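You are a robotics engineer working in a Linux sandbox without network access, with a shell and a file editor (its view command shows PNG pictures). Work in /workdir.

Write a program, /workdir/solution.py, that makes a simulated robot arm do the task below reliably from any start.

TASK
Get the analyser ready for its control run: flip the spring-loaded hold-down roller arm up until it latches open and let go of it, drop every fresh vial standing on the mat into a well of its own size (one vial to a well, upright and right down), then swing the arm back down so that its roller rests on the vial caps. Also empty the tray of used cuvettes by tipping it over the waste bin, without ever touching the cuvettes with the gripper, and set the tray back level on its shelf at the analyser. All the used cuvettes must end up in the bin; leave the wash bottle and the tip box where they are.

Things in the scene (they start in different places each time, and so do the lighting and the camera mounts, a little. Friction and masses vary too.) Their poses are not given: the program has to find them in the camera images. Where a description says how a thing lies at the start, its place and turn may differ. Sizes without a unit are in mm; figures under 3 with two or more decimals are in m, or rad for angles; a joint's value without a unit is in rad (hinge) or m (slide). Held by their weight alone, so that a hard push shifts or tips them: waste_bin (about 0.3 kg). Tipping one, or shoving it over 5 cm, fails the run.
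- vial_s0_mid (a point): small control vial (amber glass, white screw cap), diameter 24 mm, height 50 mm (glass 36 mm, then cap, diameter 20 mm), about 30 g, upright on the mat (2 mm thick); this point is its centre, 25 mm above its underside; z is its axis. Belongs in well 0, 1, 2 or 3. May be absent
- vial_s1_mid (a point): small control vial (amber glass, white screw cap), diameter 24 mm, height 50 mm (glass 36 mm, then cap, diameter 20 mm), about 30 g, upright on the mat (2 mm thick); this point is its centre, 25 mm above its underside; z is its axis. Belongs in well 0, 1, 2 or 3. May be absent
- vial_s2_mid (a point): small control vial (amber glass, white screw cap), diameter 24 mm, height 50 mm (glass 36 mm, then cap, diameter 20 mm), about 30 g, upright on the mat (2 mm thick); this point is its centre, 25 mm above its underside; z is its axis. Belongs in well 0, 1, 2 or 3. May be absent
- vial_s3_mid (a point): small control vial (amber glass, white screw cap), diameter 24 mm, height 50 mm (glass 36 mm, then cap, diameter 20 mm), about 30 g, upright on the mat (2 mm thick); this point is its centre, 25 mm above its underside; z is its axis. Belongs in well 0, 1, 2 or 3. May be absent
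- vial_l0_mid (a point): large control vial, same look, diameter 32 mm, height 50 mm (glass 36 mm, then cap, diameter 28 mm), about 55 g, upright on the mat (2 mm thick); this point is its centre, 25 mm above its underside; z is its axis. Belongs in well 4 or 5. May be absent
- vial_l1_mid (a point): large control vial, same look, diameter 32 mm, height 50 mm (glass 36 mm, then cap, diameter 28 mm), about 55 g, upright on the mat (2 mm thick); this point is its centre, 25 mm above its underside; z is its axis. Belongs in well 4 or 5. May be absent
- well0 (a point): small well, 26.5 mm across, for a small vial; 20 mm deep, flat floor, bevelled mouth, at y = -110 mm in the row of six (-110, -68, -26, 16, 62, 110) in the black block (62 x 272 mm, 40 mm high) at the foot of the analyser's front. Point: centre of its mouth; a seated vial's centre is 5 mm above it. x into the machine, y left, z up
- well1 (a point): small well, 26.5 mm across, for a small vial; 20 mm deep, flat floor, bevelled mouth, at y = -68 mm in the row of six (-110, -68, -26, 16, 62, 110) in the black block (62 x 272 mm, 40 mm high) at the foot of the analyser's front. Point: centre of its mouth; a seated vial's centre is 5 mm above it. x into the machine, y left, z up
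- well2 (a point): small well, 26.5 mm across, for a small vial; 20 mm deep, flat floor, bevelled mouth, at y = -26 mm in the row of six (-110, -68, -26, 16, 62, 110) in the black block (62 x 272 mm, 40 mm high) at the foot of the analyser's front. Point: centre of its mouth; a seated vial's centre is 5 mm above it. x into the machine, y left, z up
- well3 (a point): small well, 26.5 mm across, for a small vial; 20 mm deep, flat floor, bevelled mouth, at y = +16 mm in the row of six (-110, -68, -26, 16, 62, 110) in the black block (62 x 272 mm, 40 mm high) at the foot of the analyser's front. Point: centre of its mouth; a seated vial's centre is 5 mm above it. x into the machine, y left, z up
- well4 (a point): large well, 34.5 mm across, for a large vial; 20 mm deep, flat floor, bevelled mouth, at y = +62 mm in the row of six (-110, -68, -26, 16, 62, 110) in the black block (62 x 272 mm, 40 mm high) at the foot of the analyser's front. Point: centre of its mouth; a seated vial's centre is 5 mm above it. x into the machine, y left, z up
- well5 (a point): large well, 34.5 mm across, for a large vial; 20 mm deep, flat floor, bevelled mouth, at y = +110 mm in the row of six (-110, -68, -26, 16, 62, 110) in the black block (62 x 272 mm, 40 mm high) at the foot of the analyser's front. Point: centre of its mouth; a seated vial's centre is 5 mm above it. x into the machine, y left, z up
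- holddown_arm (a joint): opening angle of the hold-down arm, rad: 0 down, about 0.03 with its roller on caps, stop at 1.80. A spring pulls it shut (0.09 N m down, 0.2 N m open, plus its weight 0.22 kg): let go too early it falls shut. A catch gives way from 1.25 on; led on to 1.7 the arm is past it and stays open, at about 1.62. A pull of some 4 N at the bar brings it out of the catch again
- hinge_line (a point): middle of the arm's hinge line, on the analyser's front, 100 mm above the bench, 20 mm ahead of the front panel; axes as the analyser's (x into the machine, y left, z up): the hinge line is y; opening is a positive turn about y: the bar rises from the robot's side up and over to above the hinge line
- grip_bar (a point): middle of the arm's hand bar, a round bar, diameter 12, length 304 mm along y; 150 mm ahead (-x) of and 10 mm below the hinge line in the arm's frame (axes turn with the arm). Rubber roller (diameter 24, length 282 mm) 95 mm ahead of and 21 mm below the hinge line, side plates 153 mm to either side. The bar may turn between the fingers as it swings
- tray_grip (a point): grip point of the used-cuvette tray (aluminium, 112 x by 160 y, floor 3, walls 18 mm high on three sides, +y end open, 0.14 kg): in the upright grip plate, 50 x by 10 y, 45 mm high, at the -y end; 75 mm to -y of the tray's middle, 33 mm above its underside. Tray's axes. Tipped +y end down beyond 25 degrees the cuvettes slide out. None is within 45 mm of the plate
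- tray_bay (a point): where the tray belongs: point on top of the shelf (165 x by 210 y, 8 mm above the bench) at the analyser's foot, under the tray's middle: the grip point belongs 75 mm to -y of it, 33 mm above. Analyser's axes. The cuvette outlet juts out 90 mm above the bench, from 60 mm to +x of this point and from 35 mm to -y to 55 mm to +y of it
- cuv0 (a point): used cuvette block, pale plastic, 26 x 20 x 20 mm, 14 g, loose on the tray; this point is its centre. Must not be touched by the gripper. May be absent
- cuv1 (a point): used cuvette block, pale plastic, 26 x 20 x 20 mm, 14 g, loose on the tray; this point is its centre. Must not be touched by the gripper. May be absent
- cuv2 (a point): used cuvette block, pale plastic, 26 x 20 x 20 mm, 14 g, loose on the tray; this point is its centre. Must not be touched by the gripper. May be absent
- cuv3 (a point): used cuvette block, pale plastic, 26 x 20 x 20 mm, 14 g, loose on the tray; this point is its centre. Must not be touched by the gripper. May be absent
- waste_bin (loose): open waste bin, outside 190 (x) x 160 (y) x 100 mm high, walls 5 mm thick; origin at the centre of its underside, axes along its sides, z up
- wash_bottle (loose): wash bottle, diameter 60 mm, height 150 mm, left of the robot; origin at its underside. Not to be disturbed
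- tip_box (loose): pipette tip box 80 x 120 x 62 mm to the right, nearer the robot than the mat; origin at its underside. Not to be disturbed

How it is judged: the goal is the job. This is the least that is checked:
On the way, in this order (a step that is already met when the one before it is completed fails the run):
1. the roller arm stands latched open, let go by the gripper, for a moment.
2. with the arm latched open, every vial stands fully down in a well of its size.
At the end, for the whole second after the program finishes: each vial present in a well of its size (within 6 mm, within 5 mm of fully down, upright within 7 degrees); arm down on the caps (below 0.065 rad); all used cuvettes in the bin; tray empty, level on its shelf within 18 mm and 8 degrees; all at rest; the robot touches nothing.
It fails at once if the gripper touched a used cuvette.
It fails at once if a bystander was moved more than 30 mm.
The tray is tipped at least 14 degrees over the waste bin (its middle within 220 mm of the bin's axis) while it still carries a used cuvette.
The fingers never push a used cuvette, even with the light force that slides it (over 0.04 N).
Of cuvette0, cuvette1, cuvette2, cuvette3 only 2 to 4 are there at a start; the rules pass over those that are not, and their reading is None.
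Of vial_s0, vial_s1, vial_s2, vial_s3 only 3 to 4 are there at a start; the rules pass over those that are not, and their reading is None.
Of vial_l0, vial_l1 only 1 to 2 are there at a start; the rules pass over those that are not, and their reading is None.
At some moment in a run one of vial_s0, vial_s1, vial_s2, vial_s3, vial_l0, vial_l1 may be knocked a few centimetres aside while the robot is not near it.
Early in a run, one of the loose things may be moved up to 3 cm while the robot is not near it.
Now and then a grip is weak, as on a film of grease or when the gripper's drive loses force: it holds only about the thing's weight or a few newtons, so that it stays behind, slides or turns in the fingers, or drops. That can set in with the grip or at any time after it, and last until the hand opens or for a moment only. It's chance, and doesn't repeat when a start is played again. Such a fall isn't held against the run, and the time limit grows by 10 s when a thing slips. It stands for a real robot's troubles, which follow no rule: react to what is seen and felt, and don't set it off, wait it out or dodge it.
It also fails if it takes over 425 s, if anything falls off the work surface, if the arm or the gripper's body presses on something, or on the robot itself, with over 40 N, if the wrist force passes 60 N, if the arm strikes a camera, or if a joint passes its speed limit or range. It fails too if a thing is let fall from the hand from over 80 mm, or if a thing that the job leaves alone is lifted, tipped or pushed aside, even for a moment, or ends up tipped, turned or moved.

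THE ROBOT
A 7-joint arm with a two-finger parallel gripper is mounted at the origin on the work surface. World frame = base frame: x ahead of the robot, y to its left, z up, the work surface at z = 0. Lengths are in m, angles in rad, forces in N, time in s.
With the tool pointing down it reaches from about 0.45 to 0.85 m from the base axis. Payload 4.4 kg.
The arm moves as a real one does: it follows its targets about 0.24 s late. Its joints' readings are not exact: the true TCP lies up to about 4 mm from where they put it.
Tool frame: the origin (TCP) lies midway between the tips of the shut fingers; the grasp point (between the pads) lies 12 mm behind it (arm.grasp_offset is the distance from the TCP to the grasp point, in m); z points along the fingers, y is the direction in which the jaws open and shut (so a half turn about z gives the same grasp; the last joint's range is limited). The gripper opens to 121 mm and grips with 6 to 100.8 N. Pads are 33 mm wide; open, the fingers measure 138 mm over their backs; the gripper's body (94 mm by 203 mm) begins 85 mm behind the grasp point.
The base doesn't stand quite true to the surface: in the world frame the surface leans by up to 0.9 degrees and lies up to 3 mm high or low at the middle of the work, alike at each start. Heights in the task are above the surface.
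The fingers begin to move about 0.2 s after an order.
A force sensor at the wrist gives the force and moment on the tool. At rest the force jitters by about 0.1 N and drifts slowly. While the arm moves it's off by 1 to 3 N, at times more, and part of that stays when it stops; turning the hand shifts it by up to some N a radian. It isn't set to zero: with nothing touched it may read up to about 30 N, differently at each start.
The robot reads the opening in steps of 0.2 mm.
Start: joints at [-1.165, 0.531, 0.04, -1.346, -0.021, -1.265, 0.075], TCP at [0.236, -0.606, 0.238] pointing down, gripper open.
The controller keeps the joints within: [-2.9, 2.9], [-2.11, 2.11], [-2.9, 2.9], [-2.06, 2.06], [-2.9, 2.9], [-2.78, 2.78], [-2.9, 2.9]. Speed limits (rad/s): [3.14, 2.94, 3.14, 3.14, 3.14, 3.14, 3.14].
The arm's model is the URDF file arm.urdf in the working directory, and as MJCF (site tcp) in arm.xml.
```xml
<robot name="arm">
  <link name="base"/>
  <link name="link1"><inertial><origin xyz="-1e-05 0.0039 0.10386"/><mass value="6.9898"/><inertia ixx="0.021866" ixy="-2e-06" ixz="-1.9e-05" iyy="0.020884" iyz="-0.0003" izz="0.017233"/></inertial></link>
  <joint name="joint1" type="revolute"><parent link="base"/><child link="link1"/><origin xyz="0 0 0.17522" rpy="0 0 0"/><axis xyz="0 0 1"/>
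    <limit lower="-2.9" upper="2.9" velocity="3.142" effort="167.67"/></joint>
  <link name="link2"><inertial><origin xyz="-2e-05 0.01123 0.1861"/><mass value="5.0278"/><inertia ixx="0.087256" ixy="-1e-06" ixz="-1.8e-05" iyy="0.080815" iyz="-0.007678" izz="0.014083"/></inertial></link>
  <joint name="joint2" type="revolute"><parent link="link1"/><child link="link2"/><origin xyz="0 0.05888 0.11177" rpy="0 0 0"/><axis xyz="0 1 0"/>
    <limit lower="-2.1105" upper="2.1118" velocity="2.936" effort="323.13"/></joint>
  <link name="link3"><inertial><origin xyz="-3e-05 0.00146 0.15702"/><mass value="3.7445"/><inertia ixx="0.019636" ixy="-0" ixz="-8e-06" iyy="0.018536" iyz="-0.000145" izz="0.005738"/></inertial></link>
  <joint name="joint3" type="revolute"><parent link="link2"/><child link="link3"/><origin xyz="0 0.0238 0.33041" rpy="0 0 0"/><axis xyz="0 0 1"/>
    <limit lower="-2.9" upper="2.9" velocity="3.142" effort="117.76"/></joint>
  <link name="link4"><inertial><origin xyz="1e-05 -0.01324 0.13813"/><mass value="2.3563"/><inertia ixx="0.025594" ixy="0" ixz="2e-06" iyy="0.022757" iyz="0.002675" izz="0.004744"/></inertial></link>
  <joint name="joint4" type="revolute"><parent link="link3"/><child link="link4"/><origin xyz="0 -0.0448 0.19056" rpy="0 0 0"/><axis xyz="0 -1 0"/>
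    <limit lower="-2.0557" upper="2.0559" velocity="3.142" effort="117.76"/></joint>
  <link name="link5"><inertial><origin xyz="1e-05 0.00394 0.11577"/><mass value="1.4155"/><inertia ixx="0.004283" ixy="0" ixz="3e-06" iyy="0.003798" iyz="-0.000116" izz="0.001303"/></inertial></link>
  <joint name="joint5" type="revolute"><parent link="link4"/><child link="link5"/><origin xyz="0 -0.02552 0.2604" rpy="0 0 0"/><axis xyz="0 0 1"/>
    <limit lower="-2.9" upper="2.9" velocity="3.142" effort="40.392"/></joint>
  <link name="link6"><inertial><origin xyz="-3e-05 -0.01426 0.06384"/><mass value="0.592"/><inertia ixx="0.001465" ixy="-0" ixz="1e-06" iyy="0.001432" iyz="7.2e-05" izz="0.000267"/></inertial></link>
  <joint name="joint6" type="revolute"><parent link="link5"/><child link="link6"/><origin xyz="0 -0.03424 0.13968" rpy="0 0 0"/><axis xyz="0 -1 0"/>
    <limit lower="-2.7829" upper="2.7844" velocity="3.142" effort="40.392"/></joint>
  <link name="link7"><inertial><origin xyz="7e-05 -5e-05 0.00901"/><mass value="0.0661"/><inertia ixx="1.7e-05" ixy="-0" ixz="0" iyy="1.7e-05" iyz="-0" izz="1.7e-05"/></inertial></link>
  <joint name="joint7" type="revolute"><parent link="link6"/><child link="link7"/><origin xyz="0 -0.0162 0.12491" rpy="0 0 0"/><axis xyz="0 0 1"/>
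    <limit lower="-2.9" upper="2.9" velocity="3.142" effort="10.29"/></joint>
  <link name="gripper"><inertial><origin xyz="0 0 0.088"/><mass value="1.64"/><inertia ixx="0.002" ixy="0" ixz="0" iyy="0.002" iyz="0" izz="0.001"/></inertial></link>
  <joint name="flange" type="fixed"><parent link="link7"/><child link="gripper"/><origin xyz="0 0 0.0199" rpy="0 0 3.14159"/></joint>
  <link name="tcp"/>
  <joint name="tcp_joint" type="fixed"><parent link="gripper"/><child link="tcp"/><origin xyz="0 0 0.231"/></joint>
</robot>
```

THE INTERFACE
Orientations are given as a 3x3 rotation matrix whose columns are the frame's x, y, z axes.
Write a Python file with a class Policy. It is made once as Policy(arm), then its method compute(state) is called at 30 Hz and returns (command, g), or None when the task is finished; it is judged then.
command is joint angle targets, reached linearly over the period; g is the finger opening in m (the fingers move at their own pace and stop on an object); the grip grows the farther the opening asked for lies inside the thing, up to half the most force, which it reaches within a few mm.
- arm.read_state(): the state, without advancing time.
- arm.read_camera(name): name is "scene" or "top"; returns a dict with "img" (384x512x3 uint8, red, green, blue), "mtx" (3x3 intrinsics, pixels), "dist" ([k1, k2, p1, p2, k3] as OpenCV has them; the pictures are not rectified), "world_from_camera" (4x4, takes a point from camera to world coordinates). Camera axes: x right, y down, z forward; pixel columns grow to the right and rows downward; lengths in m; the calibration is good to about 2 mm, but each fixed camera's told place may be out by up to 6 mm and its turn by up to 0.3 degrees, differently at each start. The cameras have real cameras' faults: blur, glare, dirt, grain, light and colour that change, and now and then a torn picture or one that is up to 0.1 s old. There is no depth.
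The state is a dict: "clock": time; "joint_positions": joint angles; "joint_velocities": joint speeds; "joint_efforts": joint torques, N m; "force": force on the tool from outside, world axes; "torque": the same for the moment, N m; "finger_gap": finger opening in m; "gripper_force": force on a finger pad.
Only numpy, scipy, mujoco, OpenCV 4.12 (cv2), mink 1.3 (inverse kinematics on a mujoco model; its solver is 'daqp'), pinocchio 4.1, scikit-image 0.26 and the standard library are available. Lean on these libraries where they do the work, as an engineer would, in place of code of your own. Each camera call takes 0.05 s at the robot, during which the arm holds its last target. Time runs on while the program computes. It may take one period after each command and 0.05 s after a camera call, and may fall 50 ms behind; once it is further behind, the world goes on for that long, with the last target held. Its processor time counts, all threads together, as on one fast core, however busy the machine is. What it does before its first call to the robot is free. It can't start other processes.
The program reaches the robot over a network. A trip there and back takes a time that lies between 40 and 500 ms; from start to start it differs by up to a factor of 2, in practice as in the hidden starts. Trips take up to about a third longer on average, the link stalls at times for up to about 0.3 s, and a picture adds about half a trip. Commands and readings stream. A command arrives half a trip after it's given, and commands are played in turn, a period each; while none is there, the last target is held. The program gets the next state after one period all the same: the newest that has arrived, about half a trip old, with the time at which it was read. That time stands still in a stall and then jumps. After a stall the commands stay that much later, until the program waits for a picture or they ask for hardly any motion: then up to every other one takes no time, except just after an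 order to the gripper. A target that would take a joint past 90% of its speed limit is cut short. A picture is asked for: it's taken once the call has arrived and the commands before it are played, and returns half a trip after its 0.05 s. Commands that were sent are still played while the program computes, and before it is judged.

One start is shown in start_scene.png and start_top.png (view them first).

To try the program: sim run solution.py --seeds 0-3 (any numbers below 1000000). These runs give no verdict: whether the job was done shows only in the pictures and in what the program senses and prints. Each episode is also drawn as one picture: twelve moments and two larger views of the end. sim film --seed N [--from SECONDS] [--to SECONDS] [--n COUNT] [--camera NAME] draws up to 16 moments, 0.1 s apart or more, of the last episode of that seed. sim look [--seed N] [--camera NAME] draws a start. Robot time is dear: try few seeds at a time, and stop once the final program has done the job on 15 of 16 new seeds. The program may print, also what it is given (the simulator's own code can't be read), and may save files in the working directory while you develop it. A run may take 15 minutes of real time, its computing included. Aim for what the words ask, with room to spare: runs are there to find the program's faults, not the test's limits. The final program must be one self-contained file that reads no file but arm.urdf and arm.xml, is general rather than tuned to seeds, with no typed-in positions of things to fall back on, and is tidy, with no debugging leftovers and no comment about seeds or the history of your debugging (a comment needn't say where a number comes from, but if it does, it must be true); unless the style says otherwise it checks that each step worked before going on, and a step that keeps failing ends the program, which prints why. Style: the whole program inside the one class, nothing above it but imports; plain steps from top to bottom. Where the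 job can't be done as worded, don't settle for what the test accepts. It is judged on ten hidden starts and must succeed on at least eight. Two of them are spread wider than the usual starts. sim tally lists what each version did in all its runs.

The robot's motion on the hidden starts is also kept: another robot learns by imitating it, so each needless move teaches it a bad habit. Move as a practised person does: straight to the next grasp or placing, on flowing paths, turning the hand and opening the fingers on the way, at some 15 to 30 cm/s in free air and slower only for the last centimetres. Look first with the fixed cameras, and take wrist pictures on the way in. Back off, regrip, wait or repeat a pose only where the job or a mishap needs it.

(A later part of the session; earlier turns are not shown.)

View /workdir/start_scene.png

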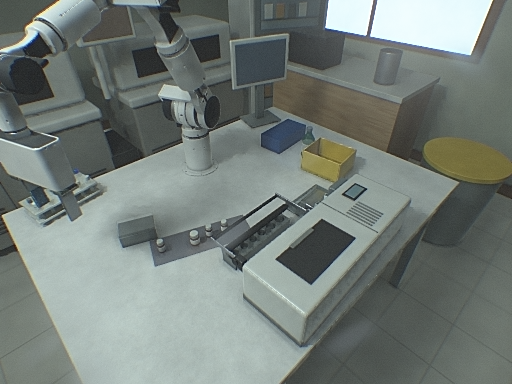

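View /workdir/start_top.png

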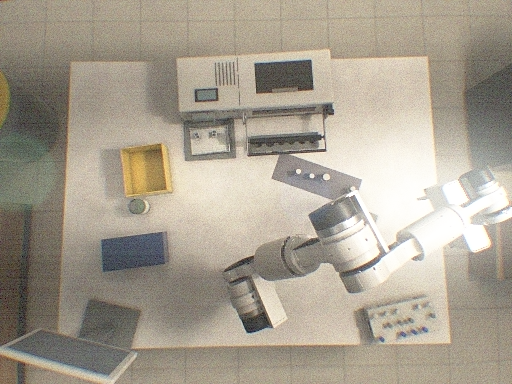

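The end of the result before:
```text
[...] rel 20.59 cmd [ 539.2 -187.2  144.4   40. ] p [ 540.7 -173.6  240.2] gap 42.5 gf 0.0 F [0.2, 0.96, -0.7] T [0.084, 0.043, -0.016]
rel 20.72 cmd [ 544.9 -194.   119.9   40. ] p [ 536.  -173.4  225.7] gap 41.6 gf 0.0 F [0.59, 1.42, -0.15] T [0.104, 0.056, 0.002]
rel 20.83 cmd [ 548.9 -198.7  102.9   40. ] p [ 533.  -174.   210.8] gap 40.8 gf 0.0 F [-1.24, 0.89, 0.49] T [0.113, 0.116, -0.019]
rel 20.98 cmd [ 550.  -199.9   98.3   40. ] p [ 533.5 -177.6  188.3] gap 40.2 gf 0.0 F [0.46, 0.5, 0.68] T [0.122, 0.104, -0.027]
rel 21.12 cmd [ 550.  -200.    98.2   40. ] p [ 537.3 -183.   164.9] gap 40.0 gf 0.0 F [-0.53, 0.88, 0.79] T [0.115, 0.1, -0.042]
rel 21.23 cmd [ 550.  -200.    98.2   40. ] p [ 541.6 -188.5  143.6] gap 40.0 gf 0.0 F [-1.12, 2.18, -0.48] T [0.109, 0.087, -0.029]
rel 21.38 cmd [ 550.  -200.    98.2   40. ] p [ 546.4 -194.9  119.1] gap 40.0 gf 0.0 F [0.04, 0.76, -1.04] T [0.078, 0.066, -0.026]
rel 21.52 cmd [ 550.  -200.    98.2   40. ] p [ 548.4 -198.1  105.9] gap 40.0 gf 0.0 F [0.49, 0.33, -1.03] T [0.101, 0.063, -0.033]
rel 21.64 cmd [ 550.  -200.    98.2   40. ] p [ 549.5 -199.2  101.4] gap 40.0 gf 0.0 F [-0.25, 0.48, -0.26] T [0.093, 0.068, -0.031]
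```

```bash
cd /workdir/dev; cat > v.py <<'E'
from u import *
L,P=loadlog('e1_2')
for c in ('scene','top'):
  ims=[]
  for t in ('baropen','barshut','bartop','well'):
    fs=[p for p in P if p['tag']==t and p['cam']==c]; f=dict(fs[0]); f['img']=np.mean([x['img'] for x in fs],0).astype(np.float32)
    ims.append(crop(f,[.55,-.17,.15],(90,75),4.5)[0])
  save('m'+c,np.vstack([np.hstack(ims[:2]),np.hstack(ims[2:])]))
E
python v.py; python pl.py e1_2 away 3 | tail -8
```

View /workdir/pics/mscene.png

View /workdir/pics/mtop.png

View /workdir/pics/film_19_2.png

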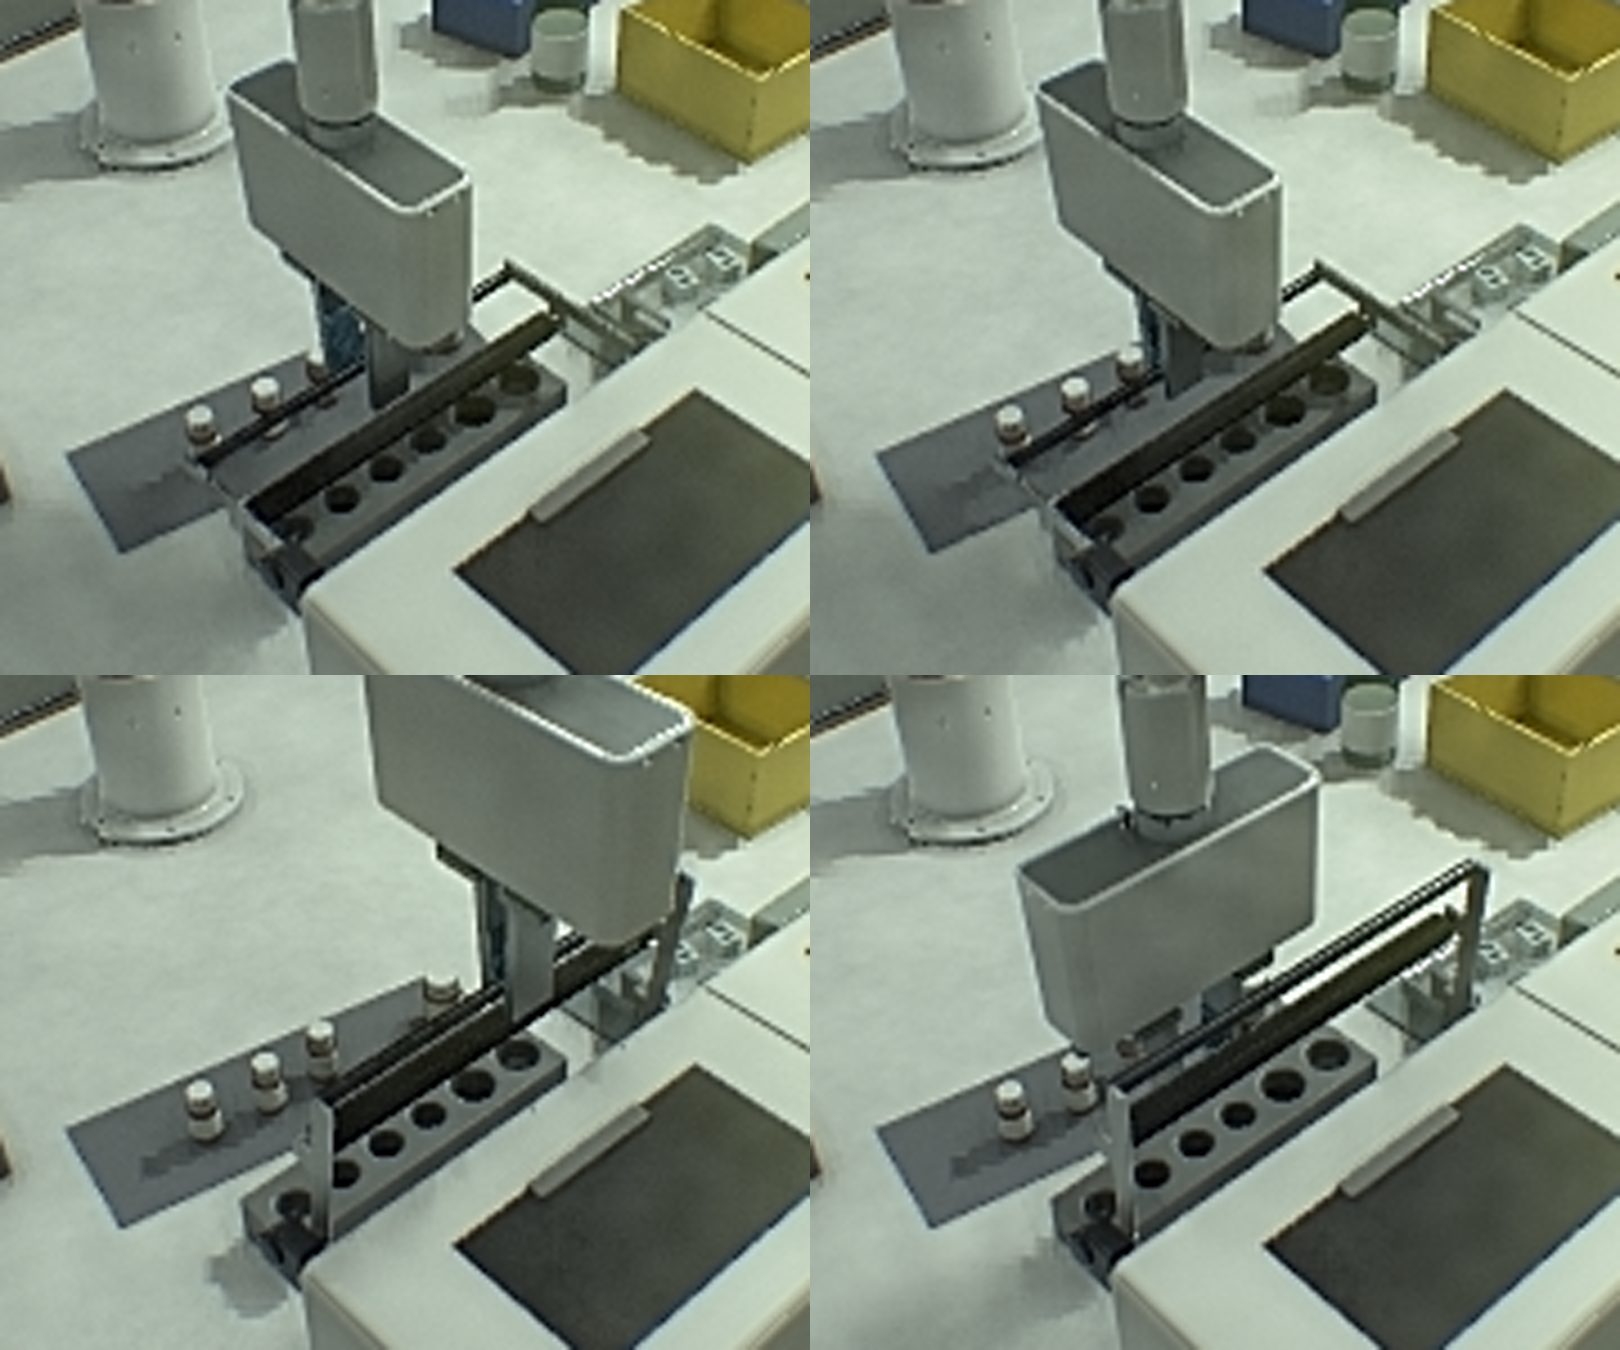

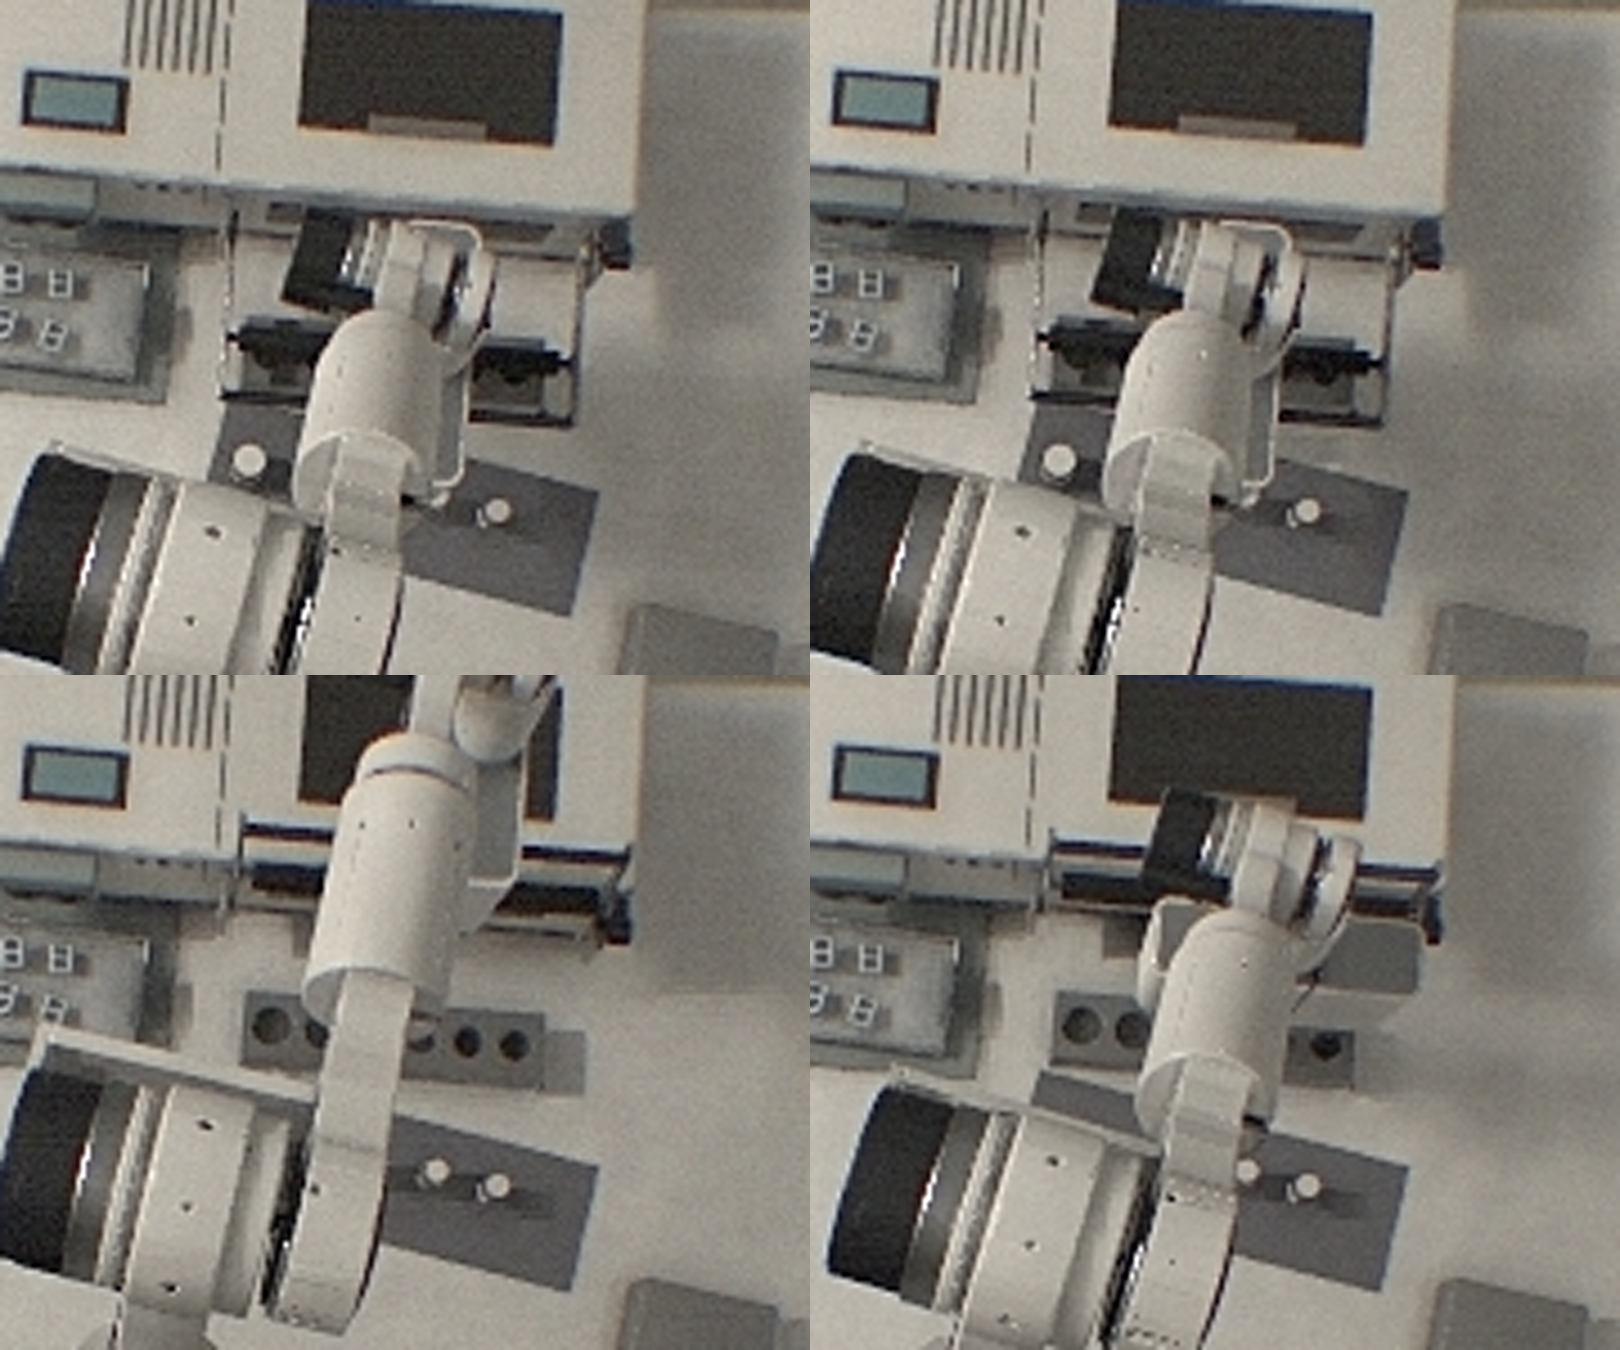

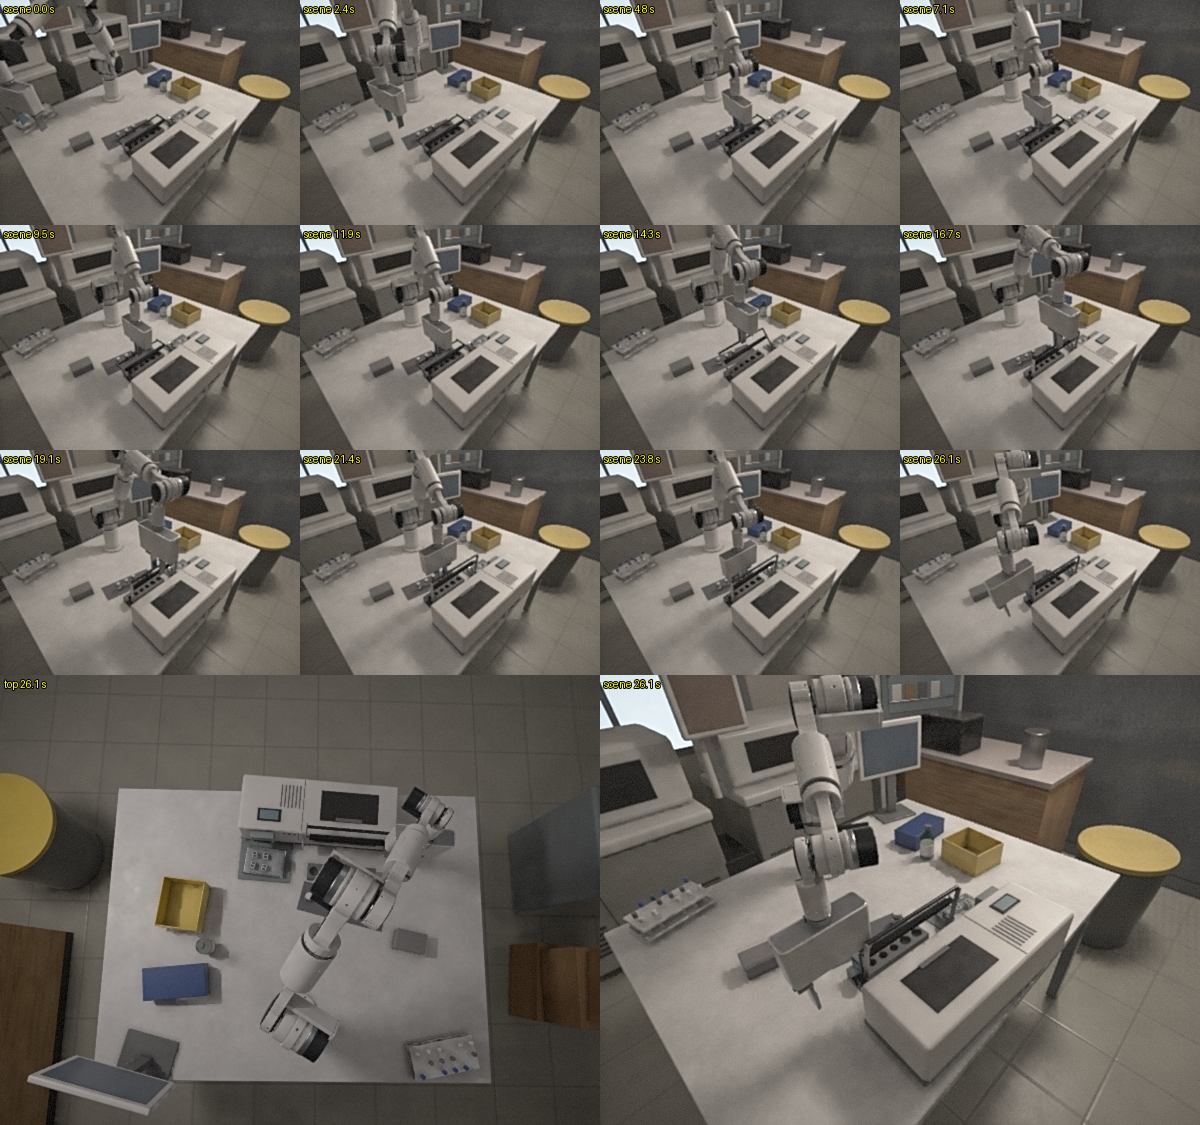

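```bash
cd /workdir/dev; cat > v.py <<'E'
from a2 import *
import mujoco
m=mujoco.MjModel.from_xml_path('../arm.xml'); dd=mujoco.MjData(m)
def fk(q):
    dd.qpos[:]=q; mujoco.mj_kinematics(m,dd); return dd.site_xpos[0].copy(),dd.site_xmat[0].reshape(3,3).copy()
g,X=pickle.load(open('a2.pkl','rb')); x=X[2]
L,P=loadlog('e1_2')
rows=[]
for i,c in enumerate(('scene','top')):
  ims=[]
  for t in ('baropen','bartop','well'):
    fs=[p for p in P if p['tag']==t and p['cam']==c]; f=cam(fs[0],x[3+6*i:9+6*i],g,i); f['img']=np.mean([x['img'] for x in fs],0).astype(np.float32)
    p,R=fk(f['st']['joint_positions']); xr,yr=(-.07,.07),(-.13,.13)
    A,B=np.meshgrid(np.arange(xr[1],xr[0],-.0005),np.arange(yr[1],yr[0],-.0005),indexing='ij')
    ims.append(grid(samp(f['img'],proj(f,np.stack([A,B,A*0-.215],-1)@R.T+p)),xr,yr))
  rows.append(np.hstack(ims))
ims=[]
for t,ax in (('baropen',0),('bartop',0),('well',0)):
    fs=[p for p in P if p['tag']==t and p['cam']=='scene']; f=cam(fs[0],x[3:9],g,0); f['img']=np.mean([x['img'] for x in fs],0).astype(np.float32)
    p,R=fk(f['st']['joint_positions']); xr,yr=(-.25,.03),(-.13,.13)
    A,B=np.meshgrid(np.arange(xr[1],xr[0],-.0005),np.arange(yr[1],yr[0],-.0005),indexing='ij')
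    sg=np.sign((f['world_from_camera'][:3,3]-p)@R[:,0])
    ims.append(grid(samp(f['img'],proj(f,np.stack([A*0+sg*.034,B,A],-1)@R.T+p)),xr,yr))
save('m',np.vstack(rows+[np.hstack(ims)]))
ims=[]
for s,uv in ((1,(103+0,0)),):pass
d=load('s4');a=crop(d['scene'],[.44,-.22,.03],(40,25),16)[0];b=crop(d['top'],[.44,-.22,.03],(40,18),16)[0]; save('m2',np.vstack([a,b])*1.5)
E
python v.py
```

View /workdir/pics/m.png

View /workdir/pics/m2.png

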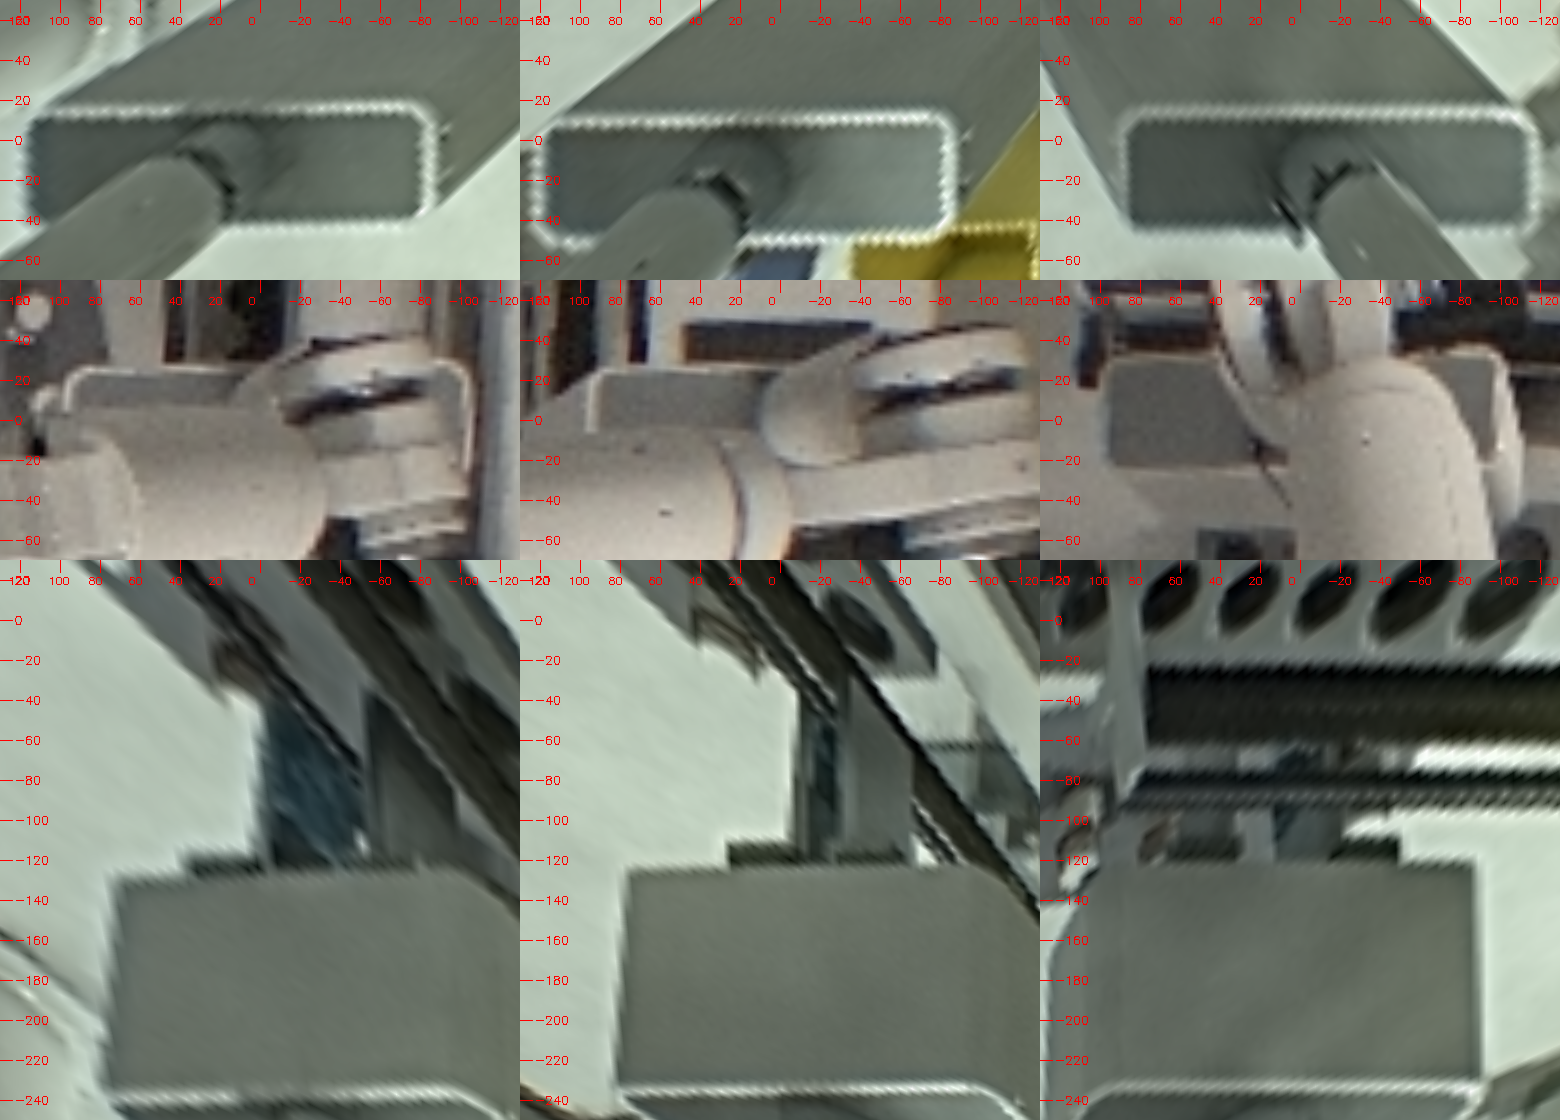

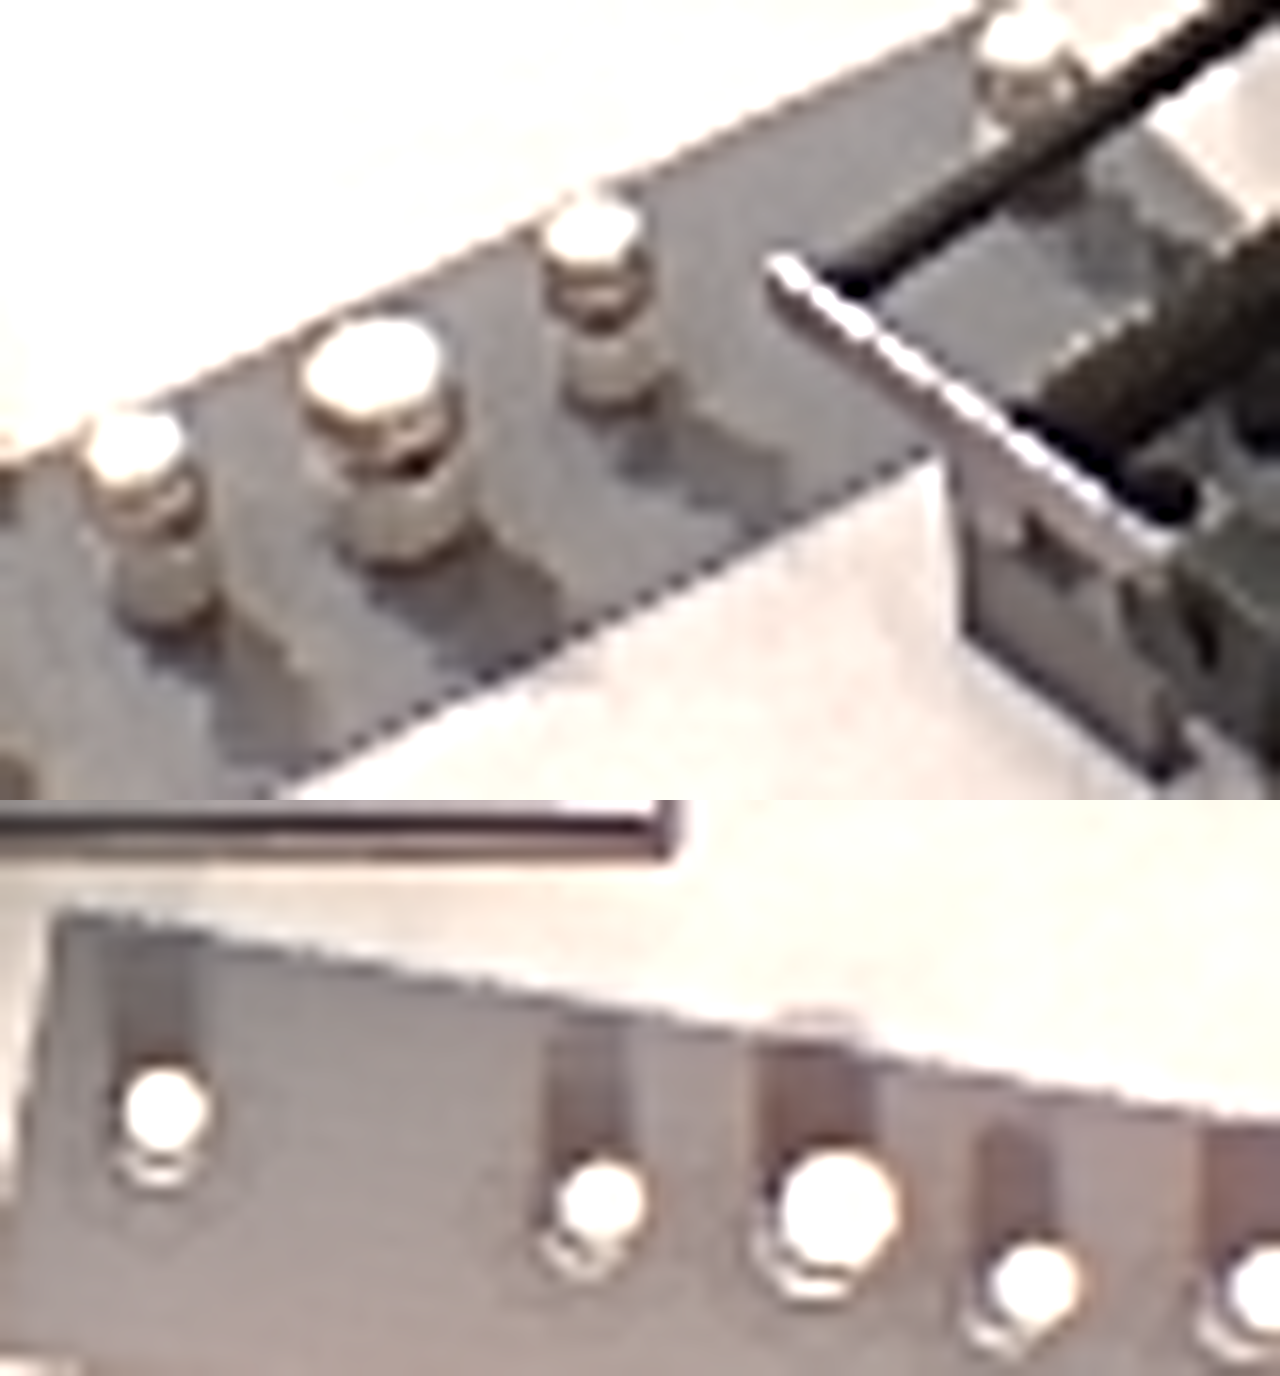

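```bash
cd /workdir/dev; cat > v.py <<'E'
from a2 import *
g,X=pickle.load(open('a2.pkl','rb'))
ims=[]
for s in range(16):
    f=load('s%d'%s)['top']; f=cam(f,X[s][9:15],g,1); f['img']=f['all'][0].astype(np.float32)
    im=ortho(f,X[s],.015,(-.17,.03),(.17,.43),.00066); ims.append(im/im.mean()*120)
save('m',np.vstack([np.hstack(ims[i*4:i*4+4]) for i in range(4)]))
L,P=loadlog('e1_2'); from scipy.signal import lfilter
for tag in ('go','rel'):
  l=[x for x in L if x['tag']==tag][(1 if tag=='go' else 30):]
  t=np.array([x['clock'] for x in l]); q=np.array([x['joint_positions'] for x in l]); c=np.array([x['q'] for x in l])
  tc=np.arange(len(l))/30; tc+=np.median(t-tc); tt=np.arange(tc[0],tc[-1],.002)
  for j in (0,1,3,5,6):
    u=np.interp(tt,tc,c[:,j])
    def r(p):
        y=u-u[0]
        for tau in p[1:]: a=np.exp(-.002/abs(tau)); y=lfilter([1-a],[1,-a],y)
        return np.interp(t-p[0],tt,y)+u[0]-q[:,j]
    o=least_squares(r,[.3,.1,.03]); print(tag,j,o.x.round(3),np.std(o.fun).round(4))
E
python v.py
```

View /workdir/pics/m.png

```text
go 0 [0.396 0.12  0.   ] 0.0015
go 1 [0.376 0.073 0.073] 0.0006
go 3 [0.338 0.112 0.068] 0.0005
go 5 [ 0.343  0.132 -0.046] 0.0002
go 6 [0.321 0.109 0.09 ] 0.001
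rel 0 [0.48  0.06  0.106] 0.0001
rel 1 [0.482 0.082 0.082] 0.0011
rel 3 [ 0.503  0.146 -0.001] 0.004
rel 5 [ 0.429  0.138 -0.08 ] 0.0047
rel 6 [ 0.446  0.112 -0.085] 0.0002
```

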